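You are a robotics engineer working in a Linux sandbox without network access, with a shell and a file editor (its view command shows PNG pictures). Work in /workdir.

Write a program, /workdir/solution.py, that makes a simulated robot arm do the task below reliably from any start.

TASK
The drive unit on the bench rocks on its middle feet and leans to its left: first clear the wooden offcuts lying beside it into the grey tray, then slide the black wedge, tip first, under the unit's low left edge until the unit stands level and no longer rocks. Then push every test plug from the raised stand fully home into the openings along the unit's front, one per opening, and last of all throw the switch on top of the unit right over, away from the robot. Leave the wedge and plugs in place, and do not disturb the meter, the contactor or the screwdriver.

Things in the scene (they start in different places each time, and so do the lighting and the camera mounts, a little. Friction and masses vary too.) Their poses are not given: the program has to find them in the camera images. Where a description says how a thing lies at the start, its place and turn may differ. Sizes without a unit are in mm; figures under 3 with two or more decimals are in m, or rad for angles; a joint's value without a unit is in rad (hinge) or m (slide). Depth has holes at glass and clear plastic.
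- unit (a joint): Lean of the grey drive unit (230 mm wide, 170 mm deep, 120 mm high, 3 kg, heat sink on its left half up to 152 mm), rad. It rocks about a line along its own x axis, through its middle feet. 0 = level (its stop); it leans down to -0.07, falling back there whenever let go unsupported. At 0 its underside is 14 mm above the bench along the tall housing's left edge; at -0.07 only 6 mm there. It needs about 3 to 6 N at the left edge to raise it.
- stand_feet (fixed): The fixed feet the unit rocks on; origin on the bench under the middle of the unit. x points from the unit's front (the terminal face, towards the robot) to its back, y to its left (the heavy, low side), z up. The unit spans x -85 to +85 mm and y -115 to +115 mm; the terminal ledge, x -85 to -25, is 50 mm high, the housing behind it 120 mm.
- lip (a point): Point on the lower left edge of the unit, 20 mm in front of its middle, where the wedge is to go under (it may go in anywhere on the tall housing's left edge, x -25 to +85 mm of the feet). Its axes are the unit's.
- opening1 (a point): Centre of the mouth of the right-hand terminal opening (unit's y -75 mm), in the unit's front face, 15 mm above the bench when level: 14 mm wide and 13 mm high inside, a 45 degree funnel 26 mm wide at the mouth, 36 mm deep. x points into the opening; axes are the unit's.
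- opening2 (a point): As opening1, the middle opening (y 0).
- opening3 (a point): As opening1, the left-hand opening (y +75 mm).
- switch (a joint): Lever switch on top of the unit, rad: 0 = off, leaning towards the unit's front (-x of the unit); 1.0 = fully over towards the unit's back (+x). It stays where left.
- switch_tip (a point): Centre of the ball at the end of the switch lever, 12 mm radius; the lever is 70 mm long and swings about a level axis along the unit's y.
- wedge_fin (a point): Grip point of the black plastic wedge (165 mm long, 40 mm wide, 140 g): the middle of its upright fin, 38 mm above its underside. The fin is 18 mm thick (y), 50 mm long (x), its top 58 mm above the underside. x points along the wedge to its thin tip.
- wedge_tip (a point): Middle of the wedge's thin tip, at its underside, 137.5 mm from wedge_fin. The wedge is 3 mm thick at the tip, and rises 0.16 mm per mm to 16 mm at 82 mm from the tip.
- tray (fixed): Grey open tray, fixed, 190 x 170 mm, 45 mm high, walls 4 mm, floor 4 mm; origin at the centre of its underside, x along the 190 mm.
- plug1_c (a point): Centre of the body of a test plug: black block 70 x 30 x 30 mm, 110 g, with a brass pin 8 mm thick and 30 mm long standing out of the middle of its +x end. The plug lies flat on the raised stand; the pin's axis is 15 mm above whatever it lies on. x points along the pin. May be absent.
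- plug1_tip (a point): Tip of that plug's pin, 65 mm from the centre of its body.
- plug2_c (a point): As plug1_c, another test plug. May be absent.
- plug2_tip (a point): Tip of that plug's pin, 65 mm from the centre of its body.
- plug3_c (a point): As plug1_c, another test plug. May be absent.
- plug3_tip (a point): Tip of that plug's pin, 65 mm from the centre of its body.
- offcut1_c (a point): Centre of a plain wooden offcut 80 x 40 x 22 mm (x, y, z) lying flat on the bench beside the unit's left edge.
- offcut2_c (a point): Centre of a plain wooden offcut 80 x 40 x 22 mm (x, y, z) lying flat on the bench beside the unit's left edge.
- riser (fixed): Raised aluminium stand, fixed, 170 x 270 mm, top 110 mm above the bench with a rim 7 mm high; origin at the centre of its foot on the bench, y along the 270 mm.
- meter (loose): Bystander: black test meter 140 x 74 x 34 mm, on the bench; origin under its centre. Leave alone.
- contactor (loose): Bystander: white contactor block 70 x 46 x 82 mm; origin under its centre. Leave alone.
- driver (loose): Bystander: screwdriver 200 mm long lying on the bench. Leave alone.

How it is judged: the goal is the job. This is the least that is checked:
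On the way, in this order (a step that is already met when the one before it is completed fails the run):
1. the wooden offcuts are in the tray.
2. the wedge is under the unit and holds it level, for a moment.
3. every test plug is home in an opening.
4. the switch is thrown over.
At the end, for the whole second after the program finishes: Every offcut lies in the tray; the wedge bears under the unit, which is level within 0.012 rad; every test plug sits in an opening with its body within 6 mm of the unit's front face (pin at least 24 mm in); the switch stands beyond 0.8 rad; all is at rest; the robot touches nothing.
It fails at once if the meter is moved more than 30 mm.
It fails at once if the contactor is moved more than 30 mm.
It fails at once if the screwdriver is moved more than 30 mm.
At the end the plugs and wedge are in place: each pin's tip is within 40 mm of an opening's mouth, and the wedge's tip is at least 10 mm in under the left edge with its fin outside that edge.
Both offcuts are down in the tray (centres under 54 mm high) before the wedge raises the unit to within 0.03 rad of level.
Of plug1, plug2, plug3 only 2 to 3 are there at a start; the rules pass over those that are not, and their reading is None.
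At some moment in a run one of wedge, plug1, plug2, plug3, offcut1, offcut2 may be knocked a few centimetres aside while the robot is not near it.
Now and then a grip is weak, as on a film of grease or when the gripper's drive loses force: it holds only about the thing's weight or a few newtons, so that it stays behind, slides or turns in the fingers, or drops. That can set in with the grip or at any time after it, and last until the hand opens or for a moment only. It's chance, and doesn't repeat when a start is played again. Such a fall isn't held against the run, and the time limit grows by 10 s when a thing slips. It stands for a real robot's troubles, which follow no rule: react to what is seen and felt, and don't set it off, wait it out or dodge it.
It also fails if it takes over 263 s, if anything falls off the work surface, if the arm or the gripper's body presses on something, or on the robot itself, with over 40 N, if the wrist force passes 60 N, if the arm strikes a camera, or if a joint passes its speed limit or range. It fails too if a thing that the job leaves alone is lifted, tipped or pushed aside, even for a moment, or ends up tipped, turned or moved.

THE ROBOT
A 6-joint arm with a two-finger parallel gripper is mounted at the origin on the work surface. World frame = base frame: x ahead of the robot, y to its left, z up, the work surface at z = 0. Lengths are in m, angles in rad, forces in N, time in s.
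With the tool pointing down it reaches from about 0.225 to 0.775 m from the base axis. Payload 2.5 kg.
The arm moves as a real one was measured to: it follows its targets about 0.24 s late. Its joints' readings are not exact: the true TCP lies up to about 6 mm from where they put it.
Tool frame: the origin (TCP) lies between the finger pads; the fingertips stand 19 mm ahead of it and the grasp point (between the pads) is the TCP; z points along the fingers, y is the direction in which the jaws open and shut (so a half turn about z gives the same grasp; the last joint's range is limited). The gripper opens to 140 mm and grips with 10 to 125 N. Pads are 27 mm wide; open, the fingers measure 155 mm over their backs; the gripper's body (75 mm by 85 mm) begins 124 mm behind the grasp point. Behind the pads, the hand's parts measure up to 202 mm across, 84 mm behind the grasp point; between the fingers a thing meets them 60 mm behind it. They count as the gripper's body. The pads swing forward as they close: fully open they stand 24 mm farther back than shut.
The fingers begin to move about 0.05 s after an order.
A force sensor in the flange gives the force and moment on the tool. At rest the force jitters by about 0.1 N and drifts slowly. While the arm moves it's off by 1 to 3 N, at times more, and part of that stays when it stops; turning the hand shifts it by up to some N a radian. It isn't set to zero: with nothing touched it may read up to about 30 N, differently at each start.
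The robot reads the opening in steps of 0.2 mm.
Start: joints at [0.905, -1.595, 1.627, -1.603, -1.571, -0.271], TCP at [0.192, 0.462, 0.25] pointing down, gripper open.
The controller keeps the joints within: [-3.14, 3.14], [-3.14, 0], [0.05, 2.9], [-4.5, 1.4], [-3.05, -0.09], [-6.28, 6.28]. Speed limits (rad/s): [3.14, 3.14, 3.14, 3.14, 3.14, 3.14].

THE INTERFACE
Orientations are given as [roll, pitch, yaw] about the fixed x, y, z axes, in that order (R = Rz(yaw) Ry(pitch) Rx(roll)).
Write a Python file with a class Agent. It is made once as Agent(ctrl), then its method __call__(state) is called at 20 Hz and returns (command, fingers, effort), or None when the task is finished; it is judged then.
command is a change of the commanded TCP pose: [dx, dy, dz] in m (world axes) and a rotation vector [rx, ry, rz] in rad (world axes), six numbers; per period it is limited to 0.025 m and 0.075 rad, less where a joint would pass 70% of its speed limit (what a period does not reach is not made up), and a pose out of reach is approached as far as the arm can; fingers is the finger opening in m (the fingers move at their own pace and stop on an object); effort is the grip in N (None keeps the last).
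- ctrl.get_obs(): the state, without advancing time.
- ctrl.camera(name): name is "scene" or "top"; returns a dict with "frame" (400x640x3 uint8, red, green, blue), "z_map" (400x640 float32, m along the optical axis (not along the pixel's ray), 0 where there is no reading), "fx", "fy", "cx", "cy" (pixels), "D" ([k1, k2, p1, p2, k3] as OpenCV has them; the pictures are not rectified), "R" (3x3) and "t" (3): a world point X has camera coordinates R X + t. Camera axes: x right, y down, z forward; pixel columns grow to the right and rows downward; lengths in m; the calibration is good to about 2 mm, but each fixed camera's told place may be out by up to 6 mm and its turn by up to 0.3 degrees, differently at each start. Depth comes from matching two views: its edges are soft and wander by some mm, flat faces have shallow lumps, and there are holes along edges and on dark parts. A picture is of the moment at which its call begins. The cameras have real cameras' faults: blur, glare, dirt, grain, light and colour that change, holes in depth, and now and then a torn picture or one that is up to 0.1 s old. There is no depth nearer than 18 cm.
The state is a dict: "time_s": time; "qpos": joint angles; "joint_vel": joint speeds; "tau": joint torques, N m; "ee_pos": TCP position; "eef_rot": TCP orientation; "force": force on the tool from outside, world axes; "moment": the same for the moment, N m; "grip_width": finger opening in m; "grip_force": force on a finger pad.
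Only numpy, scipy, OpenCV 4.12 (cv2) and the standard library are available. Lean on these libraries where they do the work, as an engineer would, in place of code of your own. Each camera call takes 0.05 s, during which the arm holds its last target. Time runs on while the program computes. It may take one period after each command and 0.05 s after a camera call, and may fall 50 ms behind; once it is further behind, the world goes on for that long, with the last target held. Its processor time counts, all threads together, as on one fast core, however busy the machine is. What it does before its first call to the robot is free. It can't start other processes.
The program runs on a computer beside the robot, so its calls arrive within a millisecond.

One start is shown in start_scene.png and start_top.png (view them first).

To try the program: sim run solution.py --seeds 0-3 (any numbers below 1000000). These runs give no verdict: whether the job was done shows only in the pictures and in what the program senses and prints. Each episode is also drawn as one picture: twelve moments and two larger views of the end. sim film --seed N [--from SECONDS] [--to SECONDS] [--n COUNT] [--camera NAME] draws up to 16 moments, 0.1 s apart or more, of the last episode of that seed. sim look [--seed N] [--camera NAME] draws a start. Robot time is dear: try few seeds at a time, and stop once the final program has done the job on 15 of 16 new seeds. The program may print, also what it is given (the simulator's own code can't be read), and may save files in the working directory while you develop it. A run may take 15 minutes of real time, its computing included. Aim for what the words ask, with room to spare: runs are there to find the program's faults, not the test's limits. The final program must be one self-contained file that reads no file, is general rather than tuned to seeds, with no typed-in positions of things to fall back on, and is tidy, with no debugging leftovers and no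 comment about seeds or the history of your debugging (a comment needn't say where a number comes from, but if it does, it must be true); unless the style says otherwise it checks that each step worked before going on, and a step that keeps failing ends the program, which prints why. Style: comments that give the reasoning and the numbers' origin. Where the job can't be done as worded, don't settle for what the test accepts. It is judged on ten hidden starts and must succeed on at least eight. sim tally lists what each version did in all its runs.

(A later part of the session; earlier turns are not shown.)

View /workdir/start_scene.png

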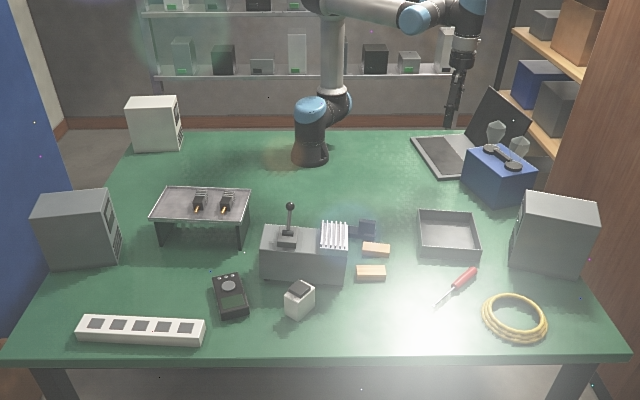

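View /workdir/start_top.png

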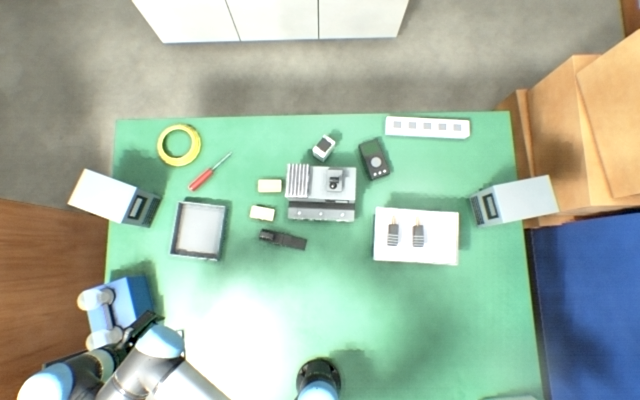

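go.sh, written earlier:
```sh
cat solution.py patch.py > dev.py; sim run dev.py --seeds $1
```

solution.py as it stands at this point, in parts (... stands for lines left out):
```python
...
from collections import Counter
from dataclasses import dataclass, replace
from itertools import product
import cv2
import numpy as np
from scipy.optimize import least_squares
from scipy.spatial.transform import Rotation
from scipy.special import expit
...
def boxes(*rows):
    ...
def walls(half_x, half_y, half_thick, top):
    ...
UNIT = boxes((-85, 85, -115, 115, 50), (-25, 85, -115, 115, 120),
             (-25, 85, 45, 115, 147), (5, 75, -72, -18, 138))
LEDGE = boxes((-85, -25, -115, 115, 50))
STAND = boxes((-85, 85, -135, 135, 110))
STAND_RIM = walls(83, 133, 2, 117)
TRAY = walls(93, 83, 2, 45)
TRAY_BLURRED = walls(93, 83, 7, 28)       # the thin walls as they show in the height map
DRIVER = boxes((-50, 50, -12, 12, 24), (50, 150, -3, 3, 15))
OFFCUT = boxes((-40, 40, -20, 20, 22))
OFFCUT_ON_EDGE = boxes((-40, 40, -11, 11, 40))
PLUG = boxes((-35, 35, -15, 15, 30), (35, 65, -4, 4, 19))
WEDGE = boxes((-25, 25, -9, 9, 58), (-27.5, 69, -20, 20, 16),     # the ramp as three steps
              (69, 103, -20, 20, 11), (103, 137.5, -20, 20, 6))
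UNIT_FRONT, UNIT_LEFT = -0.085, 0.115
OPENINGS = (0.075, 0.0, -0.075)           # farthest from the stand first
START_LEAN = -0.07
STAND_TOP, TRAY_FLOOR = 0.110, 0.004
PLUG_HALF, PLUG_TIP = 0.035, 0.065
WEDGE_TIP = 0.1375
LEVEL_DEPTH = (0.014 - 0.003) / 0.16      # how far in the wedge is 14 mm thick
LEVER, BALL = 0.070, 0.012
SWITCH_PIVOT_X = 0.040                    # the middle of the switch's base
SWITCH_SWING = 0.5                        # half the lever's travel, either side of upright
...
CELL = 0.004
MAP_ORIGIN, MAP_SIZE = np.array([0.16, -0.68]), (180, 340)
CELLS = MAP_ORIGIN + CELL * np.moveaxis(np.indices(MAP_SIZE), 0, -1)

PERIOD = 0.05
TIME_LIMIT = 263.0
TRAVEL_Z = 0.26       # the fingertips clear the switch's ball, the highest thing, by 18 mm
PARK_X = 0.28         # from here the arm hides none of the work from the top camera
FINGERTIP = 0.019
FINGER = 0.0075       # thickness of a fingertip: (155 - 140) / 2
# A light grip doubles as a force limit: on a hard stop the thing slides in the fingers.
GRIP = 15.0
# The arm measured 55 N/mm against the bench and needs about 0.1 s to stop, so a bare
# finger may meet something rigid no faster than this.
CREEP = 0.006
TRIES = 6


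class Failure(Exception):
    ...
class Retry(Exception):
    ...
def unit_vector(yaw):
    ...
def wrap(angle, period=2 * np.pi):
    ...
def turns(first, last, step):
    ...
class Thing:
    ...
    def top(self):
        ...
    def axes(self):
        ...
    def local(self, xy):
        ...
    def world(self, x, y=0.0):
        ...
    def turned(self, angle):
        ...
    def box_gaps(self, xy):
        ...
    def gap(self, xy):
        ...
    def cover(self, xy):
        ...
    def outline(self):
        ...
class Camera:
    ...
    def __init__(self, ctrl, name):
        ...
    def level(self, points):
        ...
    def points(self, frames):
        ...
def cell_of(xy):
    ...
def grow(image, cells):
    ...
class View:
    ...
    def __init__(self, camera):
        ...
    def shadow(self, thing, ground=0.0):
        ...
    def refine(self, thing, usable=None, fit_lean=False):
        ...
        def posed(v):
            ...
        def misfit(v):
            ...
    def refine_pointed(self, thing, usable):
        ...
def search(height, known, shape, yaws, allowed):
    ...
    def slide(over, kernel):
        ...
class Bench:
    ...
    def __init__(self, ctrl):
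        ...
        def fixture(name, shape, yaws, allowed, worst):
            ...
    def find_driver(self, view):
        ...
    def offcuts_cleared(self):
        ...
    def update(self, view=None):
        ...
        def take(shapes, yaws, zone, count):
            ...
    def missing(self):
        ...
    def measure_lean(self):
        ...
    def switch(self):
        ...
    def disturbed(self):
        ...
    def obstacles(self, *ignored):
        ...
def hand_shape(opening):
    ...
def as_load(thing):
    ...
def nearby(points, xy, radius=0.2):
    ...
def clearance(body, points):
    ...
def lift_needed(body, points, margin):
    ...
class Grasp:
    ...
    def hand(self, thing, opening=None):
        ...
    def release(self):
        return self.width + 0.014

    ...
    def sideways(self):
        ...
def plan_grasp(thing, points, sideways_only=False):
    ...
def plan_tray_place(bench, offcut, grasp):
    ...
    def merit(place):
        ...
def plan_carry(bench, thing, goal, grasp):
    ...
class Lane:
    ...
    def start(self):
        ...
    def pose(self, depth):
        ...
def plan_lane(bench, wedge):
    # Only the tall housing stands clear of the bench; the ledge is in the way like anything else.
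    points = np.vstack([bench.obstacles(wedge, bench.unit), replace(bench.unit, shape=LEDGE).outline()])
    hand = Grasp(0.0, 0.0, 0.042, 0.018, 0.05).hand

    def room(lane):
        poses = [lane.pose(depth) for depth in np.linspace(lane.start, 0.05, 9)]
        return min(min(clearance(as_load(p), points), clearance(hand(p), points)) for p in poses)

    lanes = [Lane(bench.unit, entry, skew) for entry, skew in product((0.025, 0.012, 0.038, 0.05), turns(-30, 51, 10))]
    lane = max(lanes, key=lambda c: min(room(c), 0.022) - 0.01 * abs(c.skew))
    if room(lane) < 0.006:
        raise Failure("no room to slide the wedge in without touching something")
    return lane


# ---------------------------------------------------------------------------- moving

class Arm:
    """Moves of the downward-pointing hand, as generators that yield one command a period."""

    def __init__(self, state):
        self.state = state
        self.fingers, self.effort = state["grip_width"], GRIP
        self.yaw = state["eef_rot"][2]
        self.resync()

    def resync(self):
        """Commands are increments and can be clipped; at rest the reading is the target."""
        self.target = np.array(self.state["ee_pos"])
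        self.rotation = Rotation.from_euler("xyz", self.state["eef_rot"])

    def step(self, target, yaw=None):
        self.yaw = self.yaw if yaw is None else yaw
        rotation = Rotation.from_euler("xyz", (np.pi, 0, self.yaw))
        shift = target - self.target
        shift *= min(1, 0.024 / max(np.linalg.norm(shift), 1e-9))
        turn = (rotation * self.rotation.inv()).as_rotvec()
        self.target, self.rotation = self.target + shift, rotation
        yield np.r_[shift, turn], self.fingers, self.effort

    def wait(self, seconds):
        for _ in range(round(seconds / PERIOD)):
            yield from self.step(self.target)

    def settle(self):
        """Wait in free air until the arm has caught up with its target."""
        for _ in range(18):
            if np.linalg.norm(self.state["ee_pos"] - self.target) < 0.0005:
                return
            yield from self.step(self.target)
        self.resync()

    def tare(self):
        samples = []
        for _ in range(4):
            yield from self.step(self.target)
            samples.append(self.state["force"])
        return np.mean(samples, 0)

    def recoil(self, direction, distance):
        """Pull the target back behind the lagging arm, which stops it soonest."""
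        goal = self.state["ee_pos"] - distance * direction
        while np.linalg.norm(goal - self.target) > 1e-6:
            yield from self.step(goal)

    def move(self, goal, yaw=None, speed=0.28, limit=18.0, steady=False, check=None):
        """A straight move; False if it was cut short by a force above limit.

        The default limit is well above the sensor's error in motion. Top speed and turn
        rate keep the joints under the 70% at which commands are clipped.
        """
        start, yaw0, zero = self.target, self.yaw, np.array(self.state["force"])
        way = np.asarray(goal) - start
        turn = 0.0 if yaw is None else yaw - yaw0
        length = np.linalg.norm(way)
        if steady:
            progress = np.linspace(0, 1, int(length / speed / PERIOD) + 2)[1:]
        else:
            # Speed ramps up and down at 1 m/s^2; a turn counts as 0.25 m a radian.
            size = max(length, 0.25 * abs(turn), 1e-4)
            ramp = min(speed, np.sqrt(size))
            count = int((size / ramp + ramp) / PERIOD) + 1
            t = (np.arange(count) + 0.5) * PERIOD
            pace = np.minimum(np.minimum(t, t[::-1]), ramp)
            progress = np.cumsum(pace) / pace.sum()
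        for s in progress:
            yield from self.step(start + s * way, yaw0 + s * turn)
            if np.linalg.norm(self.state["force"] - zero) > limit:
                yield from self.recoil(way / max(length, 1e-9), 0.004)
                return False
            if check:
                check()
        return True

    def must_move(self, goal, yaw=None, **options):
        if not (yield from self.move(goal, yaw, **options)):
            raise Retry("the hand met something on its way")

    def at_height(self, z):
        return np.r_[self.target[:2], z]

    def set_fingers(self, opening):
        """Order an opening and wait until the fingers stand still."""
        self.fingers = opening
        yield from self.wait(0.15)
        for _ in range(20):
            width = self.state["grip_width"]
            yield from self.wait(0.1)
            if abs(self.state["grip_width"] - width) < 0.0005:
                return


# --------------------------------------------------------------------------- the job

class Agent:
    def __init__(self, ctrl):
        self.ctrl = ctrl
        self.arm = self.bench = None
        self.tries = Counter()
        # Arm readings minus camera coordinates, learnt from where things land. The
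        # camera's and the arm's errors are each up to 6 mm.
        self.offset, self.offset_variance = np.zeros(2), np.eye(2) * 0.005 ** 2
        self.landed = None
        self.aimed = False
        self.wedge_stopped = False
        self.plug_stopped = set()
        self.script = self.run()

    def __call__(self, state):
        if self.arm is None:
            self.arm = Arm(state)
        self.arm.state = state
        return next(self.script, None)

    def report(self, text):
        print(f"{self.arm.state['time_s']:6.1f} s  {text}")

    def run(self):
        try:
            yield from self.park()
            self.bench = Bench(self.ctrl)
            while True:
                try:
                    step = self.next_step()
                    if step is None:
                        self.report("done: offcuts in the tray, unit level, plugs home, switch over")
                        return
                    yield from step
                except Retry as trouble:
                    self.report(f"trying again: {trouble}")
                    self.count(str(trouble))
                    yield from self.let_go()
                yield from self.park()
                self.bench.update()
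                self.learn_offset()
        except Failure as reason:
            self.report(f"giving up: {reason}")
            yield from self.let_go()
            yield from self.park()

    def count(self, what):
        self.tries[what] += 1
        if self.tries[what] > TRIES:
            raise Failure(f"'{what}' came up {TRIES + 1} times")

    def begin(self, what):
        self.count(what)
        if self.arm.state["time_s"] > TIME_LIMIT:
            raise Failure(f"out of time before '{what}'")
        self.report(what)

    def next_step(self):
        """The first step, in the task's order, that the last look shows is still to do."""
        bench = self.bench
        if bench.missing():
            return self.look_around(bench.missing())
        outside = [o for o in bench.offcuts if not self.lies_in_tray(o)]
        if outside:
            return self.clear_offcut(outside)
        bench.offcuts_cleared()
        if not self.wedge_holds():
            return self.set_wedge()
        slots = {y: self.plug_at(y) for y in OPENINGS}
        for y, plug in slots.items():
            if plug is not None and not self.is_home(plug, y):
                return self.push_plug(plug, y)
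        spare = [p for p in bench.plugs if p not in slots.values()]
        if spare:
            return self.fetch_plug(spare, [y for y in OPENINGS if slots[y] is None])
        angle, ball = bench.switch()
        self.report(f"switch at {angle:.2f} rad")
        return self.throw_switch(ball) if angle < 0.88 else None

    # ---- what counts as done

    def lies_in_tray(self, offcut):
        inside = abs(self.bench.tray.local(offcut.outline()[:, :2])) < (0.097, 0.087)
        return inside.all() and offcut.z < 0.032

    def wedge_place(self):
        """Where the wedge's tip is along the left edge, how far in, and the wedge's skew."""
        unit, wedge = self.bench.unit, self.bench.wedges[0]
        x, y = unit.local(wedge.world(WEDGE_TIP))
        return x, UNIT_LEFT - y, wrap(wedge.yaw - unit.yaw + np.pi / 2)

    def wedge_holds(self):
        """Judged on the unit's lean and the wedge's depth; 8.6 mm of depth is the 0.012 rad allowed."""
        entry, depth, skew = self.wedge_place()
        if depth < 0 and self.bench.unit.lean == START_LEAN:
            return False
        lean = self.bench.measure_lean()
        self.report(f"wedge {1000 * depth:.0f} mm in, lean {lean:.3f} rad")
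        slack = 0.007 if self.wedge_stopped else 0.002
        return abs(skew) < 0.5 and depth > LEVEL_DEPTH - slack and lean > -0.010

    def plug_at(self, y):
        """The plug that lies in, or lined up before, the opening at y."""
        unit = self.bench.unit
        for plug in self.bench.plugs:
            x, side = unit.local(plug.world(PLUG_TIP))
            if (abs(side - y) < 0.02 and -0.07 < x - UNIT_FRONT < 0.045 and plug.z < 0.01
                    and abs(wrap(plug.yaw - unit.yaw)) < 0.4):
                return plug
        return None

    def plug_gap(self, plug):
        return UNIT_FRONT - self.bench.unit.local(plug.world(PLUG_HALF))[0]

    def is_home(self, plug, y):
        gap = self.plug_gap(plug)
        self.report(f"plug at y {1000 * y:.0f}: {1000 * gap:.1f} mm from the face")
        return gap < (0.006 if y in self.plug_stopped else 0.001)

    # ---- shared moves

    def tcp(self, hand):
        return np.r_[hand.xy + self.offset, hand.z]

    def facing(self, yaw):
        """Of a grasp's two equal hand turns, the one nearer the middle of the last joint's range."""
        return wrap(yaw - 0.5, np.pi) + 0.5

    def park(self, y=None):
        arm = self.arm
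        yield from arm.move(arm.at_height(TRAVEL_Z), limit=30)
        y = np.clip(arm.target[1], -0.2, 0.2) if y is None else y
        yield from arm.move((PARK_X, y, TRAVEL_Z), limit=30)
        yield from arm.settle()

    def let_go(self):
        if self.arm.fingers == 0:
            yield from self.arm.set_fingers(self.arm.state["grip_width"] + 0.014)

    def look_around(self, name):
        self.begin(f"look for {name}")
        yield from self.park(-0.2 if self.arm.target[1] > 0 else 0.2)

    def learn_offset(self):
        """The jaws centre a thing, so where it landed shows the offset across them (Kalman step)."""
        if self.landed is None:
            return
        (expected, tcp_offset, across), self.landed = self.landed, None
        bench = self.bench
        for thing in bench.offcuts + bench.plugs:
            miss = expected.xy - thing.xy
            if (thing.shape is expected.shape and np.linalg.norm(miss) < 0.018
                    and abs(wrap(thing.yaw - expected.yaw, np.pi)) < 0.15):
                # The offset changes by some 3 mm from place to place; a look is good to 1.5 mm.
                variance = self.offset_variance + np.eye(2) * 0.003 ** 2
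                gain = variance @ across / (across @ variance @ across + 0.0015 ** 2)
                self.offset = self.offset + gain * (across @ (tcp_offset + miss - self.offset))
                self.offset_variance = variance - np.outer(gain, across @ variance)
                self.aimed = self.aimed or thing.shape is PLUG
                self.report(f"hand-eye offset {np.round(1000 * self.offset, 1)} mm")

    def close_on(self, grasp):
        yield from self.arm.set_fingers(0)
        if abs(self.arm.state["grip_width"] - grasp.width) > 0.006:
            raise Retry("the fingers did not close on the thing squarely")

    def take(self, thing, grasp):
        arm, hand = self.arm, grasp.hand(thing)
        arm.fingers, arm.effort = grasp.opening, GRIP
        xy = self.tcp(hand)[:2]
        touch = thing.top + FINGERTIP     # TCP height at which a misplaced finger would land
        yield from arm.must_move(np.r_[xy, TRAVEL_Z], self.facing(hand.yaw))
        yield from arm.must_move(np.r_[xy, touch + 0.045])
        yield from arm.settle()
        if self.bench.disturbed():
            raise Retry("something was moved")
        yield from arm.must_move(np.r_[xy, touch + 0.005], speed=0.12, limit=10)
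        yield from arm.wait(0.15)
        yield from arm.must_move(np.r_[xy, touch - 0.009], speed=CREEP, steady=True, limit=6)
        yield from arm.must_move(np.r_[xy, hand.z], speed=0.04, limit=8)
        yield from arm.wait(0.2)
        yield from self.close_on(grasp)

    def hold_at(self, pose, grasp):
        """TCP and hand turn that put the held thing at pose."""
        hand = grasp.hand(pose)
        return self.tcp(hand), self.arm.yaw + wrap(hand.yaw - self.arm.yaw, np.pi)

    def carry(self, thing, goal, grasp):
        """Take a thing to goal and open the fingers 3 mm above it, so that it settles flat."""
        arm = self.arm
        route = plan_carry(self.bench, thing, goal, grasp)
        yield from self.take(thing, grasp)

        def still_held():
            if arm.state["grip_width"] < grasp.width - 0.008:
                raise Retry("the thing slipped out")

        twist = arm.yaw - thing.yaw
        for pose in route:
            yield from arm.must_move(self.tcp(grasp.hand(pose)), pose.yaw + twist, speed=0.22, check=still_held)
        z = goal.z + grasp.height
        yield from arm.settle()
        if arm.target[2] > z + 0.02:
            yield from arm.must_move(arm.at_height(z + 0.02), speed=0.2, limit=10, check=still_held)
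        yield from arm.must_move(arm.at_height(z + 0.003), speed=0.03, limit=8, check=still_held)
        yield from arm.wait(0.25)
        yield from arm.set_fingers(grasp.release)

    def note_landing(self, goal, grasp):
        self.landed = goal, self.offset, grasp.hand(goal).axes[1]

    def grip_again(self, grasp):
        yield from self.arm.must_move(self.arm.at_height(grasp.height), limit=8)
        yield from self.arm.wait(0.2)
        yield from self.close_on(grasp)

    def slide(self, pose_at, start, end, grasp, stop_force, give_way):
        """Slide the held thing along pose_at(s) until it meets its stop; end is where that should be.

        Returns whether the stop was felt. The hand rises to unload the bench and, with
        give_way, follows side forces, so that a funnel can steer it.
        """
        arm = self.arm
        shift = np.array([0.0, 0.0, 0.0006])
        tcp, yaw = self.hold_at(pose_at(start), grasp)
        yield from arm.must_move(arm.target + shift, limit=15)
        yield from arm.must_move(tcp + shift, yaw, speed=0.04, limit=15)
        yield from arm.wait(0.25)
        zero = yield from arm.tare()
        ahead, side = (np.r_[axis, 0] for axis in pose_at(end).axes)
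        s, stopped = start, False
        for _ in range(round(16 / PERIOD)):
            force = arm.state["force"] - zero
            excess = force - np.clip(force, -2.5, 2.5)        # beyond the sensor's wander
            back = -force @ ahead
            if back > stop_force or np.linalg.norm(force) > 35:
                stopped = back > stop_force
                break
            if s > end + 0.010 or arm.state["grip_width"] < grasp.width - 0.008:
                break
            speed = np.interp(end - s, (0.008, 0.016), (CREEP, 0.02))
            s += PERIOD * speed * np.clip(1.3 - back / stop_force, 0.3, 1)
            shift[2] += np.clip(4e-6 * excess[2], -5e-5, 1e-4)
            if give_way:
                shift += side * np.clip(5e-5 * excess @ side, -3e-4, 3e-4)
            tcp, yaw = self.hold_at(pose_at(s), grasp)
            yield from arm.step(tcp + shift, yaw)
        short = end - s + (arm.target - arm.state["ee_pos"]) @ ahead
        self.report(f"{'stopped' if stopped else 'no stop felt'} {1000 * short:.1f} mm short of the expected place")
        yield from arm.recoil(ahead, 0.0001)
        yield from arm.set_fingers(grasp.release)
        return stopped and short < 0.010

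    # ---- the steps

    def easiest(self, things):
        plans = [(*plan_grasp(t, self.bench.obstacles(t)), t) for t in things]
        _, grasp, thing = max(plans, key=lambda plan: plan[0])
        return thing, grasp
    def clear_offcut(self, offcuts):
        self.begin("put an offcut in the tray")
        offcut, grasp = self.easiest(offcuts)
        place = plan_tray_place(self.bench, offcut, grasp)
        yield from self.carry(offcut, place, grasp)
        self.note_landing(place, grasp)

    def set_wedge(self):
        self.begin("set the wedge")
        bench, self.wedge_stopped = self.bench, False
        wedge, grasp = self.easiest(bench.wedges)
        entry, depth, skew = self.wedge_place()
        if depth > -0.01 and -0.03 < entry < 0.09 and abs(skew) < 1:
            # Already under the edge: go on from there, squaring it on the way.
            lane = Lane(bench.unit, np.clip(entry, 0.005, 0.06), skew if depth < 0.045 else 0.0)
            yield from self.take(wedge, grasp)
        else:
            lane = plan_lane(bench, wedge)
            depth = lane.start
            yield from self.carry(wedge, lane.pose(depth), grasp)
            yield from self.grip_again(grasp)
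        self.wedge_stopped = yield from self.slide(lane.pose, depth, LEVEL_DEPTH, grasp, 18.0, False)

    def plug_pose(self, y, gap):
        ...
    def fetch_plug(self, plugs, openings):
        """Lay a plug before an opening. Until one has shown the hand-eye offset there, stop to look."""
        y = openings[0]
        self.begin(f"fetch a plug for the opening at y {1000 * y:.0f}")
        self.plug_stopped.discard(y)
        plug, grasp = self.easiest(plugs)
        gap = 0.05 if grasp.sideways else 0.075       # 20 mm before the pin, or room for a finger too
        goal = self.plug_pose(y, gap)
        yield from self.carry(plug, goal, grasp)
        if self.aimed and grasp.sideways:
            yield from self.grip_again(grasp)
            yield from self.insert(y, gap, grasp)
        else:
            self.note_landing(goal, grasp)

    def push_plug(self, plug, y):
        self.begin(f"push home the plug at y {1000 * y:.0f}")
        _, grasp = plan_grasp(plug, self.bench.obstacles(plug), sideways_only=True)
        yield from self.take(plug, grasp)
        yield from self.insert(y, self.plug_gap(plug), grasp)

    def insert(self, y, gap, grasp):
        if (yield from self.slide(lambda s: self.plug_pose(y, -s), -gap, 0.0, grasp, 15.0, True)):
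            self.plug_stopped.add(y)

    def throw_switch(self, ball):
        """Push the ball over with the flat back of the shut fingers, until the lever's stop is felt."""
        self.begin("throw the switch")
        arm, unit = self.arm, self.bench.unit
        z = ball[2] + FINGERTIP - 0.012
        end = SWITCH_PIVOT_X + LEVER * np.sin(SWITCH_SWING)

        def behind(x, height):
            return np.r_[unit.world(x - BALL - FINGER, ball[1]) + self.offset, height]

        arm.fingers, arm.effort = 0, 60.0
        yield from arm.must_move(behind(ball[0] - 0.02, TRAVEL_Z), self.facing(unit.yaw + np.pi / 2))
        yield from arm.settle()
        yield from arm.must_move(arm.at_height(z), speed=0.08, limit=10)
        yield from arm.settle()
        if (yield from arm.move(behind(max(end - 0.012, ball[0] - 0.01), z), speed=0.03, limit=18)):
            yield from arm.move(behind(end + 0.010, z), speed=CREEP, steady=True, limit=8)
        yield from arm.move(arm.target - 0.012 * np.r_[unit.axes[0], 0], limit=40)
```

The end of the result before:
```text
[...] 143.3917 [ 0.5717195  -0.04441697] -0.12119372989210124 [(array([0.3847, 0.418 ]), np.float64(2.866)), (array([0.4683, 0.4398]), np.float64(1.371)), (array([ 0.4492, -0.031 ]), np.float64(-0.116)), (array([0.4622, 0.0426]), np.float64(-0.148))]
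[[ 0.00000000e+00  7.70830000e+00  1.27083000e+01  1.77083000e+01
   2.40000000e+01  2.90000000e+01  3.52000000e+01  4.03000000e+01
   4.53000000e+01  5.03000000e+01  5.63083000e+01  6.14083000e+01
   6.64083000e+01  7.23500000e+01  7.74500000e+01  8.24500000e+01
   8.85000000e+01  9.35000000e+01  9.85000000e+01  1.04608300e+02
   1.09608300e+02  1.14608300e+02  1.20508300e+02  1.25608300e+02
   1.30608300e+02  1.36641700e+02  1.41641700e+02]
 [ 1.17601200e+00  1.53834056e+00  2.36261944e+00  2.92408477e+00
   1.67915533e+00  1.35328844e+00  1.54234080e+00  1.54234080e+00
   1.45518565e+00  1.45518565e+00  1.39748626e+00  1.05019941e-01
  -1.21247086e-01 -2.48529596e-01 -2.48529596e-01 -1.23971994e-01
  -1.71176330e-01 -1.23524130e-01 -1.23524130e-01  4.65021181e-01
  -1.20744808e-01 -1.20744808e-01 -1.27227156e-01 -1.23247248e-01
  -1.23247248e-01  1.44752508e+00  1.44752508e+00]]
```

```bash
cd /workdir; cat > ed.py <<'E'
s=open('solution.py').read()
def R(a,b):
    global s
    assert s.count(a)==1,a
    s=s.replace(a,b)
def B(a,b,new):
    global s
    i=s.index(a);j=s.index(b,i);s=s[:i]+new+s[j:]
def W(): open('solution.py','w').write(s)
E
python3 - <<'E'
from ed import *
R("GRIP = 15.0","GRIP = 22.0")
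R("TRIES = 6","SENSOR_ARM = 0.30     # flange sensor to a held plug: measured moment over side force\nTRIES = 6")
B("    def tare(self):","    def recoil",'''    def wrench(self):
        return np.array([self.state["force"], self.state["moment"]])

    def tare(self):
        samples = []
        for _ in range(4):
            yield from self.step(self.target)
            samples.append(self.wrench())
        return np.mean(samples, 0)

''')
B("    def set_fingers","# -------",'''    def grip(self):
        """Shut the fingers and wait until they stand still."""
        self.fingers = 0.0
        yield from self.wait(0.15)
        for _ in range(20):
            width = self.state["grip_width"]
            yield from self.wait(0.1)
            if abs(self.state["grip_width"] - width) < 0.0005:
                return

    def release(self):
        """Open by RELEASE, gently at first: fingers that spring open kick the thing askew."""
        width = self.state["grip_width"]
        for extra in (-0.001, 0.0, 0.0005, 0.001, 0.0015, 0.002, 0.003, 0.005, 0.009, RELEASE):
            self.fingers = max(width + extra, 0.001)
            yield from self.wait(PERIOD)
        yield from self.wait(0.1)


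''')
R("# A light grip","RELEASE = 0.014       # how much the fingers open to let go\n# A light grip")
R("return self.width + 0.014","return self.width + RELEASE")
R('''self.arm.set_fingers(self.arm.state["grip_width"] + 0.014)''',"self.arm.release()")
R("self.arm.set_fingers(0)","self.arm.grip()")
R('''        yield from arm.wait(0.25)
        yield from arm.set_fingers(grasp.release)
''','''        yield from arm.wait(0.15)
        yield from arm.release()
''')
B("    def note_landing","    def grip_again",'''    def note_landing(self, shape, grasp):
        """Remember, in the arm's own readings, where the hand has just left a thing."""
        yaw = self.arm.yaw - grasp.turn
        if grasp.shift == 0:
            self.landed = Thing(shape, self.arm.state["ee_pos"][:2], yaw), unit_vector(self.arm.yaw + np.pi / 2)
        elif grasp.sideways:
            self.landed = Thing(shape, self.arm.state["ee_pos"][:2], yaw), unit_vector(yaw + np.pi / 2)

'''.replace('''        yaw = self.arm.yaw - grasp.turn
        if grasp.shift == 0:
            self.landed = Thing(shape, self.arm.state["ee_pos"][:2], yaw), unit_vector(self.arm.yaw + np.pi / 2)
        elif grasp.sideways:
            self.landed = Thing(shape, self.arm.state["ee_pos"][:2], yaw), unit_vector(yaw + np.pi / 2)
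''','''        if grasp.sideways:
            self.landed = Thing(shape, self.arm.state["ee_pos"][:2], self.arm.yaw)
'''))
B("        (expected, tcp_offset","                # The offset changes",'''        left, self.landed = self.landed, None
        across = left.axes[1]
        for thing in self.bench.offcuts + self.bench.plugs:
            miss = left.xy - self.offset - thing.xy
            # A thing that is farther off or turned has been knocked, and tells nothing.
            if (thing.shape is left.shape and (abs(left.axes @ miss) < (0.025, 0.015)).all()
                    and abs(wrap(thing.yaw - left.yaw, np.pi)) < 0.1):
''')
R("gain * (across @ (tcp_offset + miss - self.offset))","gain * (across @ miss)")
B("    def slide(self","    # ---- the steps",'''    def slide(self, pose_at, start, end, grasp, lift, steer):
        """Slide the held thing along pose_at(s), lift above the bench, to its stop near s = end.

        Lets go there and returns whether the stop was felt. With steer the hand follows
        side forces, read from the moment, which is far less noisy than the force.
        """
        arm = self.arm
        shift = np.array([0.0, 0.0, lift])
        tcp, yaw = self.hold_at(pose_at(start), grasp)
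        yield from arm.must_move(arm.target + shift, limit=25)
        yield from arm.must_move(tcp + shift, yaw, speed=0.04, limit=25)
        yield from arm.wait(0.25)
        zero = yield from arm.tare()
        ahead, side = (np.r_[axis, 0] for axis in pose_at(end).axes)
        s, nudges, stopped = start, 0, False
        for _ in range(round(18 / PERIOD)):
            force, moment = arm.wrench() - zero
            back, aside = -force @ ahead, steer * moment @ ahead / SENSOR_ARM
            reached = s - (arm.target - arm.state["ee_pos"]) @ ahead
            if back > 0.5 * STOP_FORCE and abs(aside) > 1.5 and nudges < 5:
                # Friction holds the pin on the funnel's slope: back off and step aside.
                nudges, s = nudges + 1, reached - 0.004
                shift += 0.002 * np.sign(aside) * side
                yield from arm.step(self.hold_at(pose_at(s), grasp)[0] + shift)
                yield from arm.wait(0.4)
                continue
            stopped = back > STOP_FORCE
            if (stopped or np.linalg.norm(force) > 35 or s > end + 0.010
                    or arm.state["grip_width"] < grasp.width - 0.008):
                break
            speed = np.interp(end - s, (0.008, 0.016), (CREEP, 0.016))
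            if abs(aside) > 0.6:
                speed = CREEP
                shift += side * np.clip(1e-4 * aside, -2e-4, 2e-4)
            s += PERIOD * speed * np.clip(1.3 - back / STOP_FORCE, 0.4, 1)
            shift[2] += np.clip(4e-6 * (force[2] - 3), 0, 1e-4)       # ease off the bench
            tcp, yaw = self.hold_at(pose_at(s), grasp)
            yield from arm.step(tcp + shift, yaw)
        self.report(f"{'stop' if stopped else 'no stop'} felt {1000 * (end - reached):.1f} mm before the expected place;"
                    f" steered {1000 * shift @ side:.1f} mm, {nudges} nudges")
        yield from arm.recoil(ahead, 0.0015)      # about what the arm and fingers have sprung
        yield from arm.wait(0.2)
        yield from arm.release()
        return stopped and end - reached < 0.010

''')
R("SENSOR_ARM =","STOP_FORCE = 17.0     # well above the drag of wedge or plug, and less than the grip holds\nSENSOR_ARM =")
R("self.note_landing(place, grasp)","self.note_landing(offcut.shape, grasp)")
R("grasp, 18.0, False)","grasp, 0.0007, False)")
B("        if self.aimed and grasp.sideways","    def push_plug",'''        if not grasp.sideways:
            return
        yield from self.grip_again(grasp)
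        if self.aimed:
            yield from self.insert(y, gap, grasp)
        else:
            yield from self.arm.release()
            self.note_landing(PLUG, grasp)

''')
R('''grasp, 15.0, True)):
            self.plug_stopped.add(y)
''','''grasp, 0.0014, True)):
            self.plug_stopped.add(y)
        self.note_landing(PLUG, grasp)
''')
B('''        """Judged on the unit's lean''',"    def plug_at",'''        """Within the 0.012 rad allowed by some margin; by more if the unit's stop was not felt."""
        if not self.wedge_engaged():
            return False
        lean = self.bench.measure_lean()
        depth = self.wedge_place()[1]
        self.report(f"wedge {1000 * depth:.0f} mm in, lean {lean:.3f} rad")
        return depth > LEVEL_DEPTH - 0.015 and lean > (-0.008 if self.wedge_stopped else -0.003)

    def wedge_engaged(self):
        entry, depth, skew = self.wedge_place()
        return -0.01 < depth < 0.11 and -0.03 < entry < 0.09 and abs(skew) < 1

''')
R("        if depth > -0.01 and -0.03 < entry < 0.09 and abs(skew) < 1:","        if self.wedge_engaged():")
R("return self.throw_switch(ball) if angle < 0.88 else None","return None if self.switch_stopped and angle > 0.75 else self.throw_switch(ball)")
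R("self.wedge_stopped = False\n        self.plug","self.wedge_stopped = self.switch_stopped = False\n        self.plug")
B("        if (yield from arm.move(behind(max","        yield from arm.move(arm.target - 0.012",'''        free = yield from arm.move(behind(max(end - 0.014, ball[0] - 0.01), z), speed=0.03, limit=12)
        if free:
            free = yield from arm.move(behind(end + 0.014, z), speed=CREEP, steady=True, limit=7)
        self.switch_stopped = not free
        self.report(f"DBG stop at {unit.local(arm.state['ee_pos'][:2]-self.offset)[0]+BALL+FINGER:.4f} {free}")
''')
W()
E
sh go.sh 1-3
```

```text
seed 1: ran (164.73 s, 10.18 s of it while the program computed)
  peaks (forces smoothed over 0.04 s; joint_speed as a share of its limit): {'wrist_N': 22.08, 'joint_speed': 0.34}
  printed:
    runs/224996489_29994
       2.0 s  put an offcut in the tray
      19.0 s  hand-eye offset [ 0.2 -1.8] mm
      19.0 s  put an offcut in the tray
      33.5 s  set the wedge
      54.9 s  stop felt 2.1 mm before the expected place; steered 0.0 mm, 0 nudges
      59.0 s  wedge 67 mm in, lean 0.001 rad
      59.0 s  fetch a plug for the opening at y 75
      68.3 s  trying again: the thing slipped out
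      71.2 s  wedge 67 mm in, lean -0.003 rad
      71.2 s  fetch a plug for the opening at y 75
      87.8 s  hand-eye offset [ 0.2 -2.3] mm
      87.8 s  wedge 67 mm in, lean 0.001 rad
      87.8 s  plug at y 75: 46.7 mm from the face
      87.8 s  push home the plug at y 75
     101.4 s  stop felt -2.2 mm before the expected place; steered 0.0 mm, 0 nudges
     105.1 s  hand-eye offset [ 0.2 -2.1] mm
     105.1 s  wedge 66 mm in, lean -0.003 rad
     105.1 s  plug at y 75: 0.5 mm from the face
     105.1 s  fetch a plug for the opening at y 0
     122.7 s  stop felt 2.7 mm before the expected place; steered 0.0 mm, 0 nudges
     126.5 s  wedge 68 mm in, lean -0.003 rad
     126.5 s  plug at y 75: -0.3 mm from the face
     126.5 s  plug at y 0: 4.9 mm from the face
     126.5 s  fetch a plug for the opening at y -75
     145.7 s  stop felt -1.0 mm before the expected place; steered 0.1 mm, 0 nudges
     149.5 s  hand-eye offset [ 0.3 -2.7] mm
     149.5 s  wedge 67 mm in, lean -0.003 rad
     149.5 s  plug at y 75: -1.1 mm from the face
     149.5 s  plug at y 0: 3.3 mm from the face
     149.5 s  plug at y -75: 0.4 mm from the face
     149.5 s  switch at 0.02 rad
     149.5 s  throw the switch
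     159.3 s  DBG stop at 0.0724 False
     162.3 s  wedge 67 mm in, lean -0.007 rad
     162.3 s  plug at y 75: 0.8 mm from the face
     162.3 s  plug at y 0: 4.6 mm from the face
     162.3 s  plug at y -75: 0.8 mm from the face
     162.3 s  switch at 0.88 rad
     162.3 s  done: offcuts in the tray, unit level, plugs home, switch over
seed 2: ran (205.75 s, 11.7 s of it while the program computed)
  peaks (forces smoothed over 0.04 s; joint_speed as a share of its limit): {'wrist_N': 27.34, 'joint_speed': 0.38}
  printed:
    runs/224996453_29997
       2.0 s  put an offcut in the tray
      19.6 s  hand-eye offset [-0.1  1.7] mm
      19.6 s  put an offcut in the tray
      34.6 s  hand-eye offset [-3.   1.5] mm
      34.6 s  set the wedge
      54.5 s  stop felt 5.0 mm before the expected place; steered 0.0 mm, 0 nudges
      58.7 s  wedge 68 mm in, lean -0.007 rad
      58.7 s  fetch a plug for the opening at y 75
      75.9 s  hand-eye offset [-3.   0.8] mm
      75.9 s  wedge 68 mm in, lean -0.008 rad
      75.9 s  set the wedge
      86.2 s  stop felt -1.1 mm before the expected place; steered 0.0 mm, 0 nudges
      90.5 s  wedge 69 mm in, lean -0.003 rad
      90.5 s  plug at y 75: 51.3 mm from the face
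      90.5 s  push home the plug at y 75
     104.2 s  stop felt 0.1 mm before the expected place; steered -0.1 mm, 0 nudges
     107.9 s  hand-eye offset [-2.9  2.5] mm
     107.9 s  wedge 69 mm in, lean -0.009 rad
     107.9 s  set the wedge
     118.0 s  stop felt -1.4 mm before the expected place; steered 0.0 mm, 0 nudges
     122.2 s  wedge 68 mm in, lean -0.008 rad
     122.2 s  set the wedge
     132.2 s  stop felt -0.3 mm before the expected place; steered 0.0 mm, 0 nudges
     136.4 s  wedge 70 mm in, lean -0.006 rad
     136.4 s  plug at y 75: 3.1 mm from the face
     136.4 s  fetch a plug for the opening at y 0
     156.1 s  stop felt 3.9 mm before the expected place; steered 0.0 mm, 0 nudges
     159.8 s  hand-eye offset [-2.9  2. ] mm
     159.8 s  wedge 68 mm in, lean -0.010 rad
     159.8 s  set the wedge
     170.0 s  stop felt -0.4 mm before the expected place; steered 0.0 mm, 0 nudges
     174.3 s  wedge 68 mm in, lean -0.008 rad
     174.3 s  set the wedge
     185.4 s  no stop felt -8.1 mm before the expected place; steered 0.0 mm, 0 nudges
     189.6 s  wedge 70 mm in, lean -0.001 rad
     189.6 s  plug at y 75: 3.4 mm from the face
     189.6 s  plug at y 0: 6.1 mm from the face
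     189.6 s  push home the plug at y 0
     199.5 s  stop felt 4.5 mm before the expected place; steered 0.2 mm, 0 nudges
     203.2 s  hand-eye offset [-2.9  2.7] mm
     203.2 s  wedge 69 mm in, lean -0.008 rad
     203.2 s  giving up: 'set the wedge' came up 7 times
seed 3: ran (125.72 s, 6.88 s of it while the program computed)
  peaks (forces smoothed over 0.04 s; joint_speed as a share of its limit): {'wrist_N': 19.62, 'joint_speed': 0.3}
  printed:
    runs/224996398_29995
       2.0 s  put an offcut in the tray
      18.9 s  hand-eye offset [-0.2  4.9] mm
      18.9 s  put an offcut in the tray
      33.6 s  set the wedge
      52.4 s  stop felt 3.2 mm before the expected place; steered 0.0 mm, 0 nudges
      56.3 s  wedge 68 mm in, lean -0.012 rad
      56.3 s  set the wedge
      66.1 s  stop felt -0.7 mm before the expected place; steered 0.0 mm, 0 nudges
      70.0 s  wedge 68 mm in, lean -0.013 rad
      70.0 s  set the wedge
      79.9 s  stop felt -0.7 mm before the expected place; steered 0.0 mm, 0 nudges
      83.7 s  wedge 68 mm in, lean -0.015 rad
      83.7 s  set the wedge
      93.0 s  stop felt 0.2 mm before the expected place; steered 0.0 mm, 0 nudges
      96.9 s  wedge 68 mm in, lean -0.013 rad
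      96.9 s  set the wedge
     106.3 s  stop felt -0.3 mm before the expected place; steered 0.0 mm, 0 nudges
     110.1 s  wedge 68 mm in, lean -0.012 rad
     110.1 s  set the wedge
     119.7 s  stop felt 0.4 mm before the expected place; steered 0.0 mm, 0 nudges
     123.5 s  wedge 68 mm in, lean -0.015 rad
     123.5 s  giving up: 'set the wedge' came up 7 times
seed 1 drawn, picture: /workdir/pics/film_40_1.png
seed 2 drawn, picture: /workdir/pics/film_40_2.png
seed 3 drawn, picture: /workdir/pics/film_40_3.png
3 run
```

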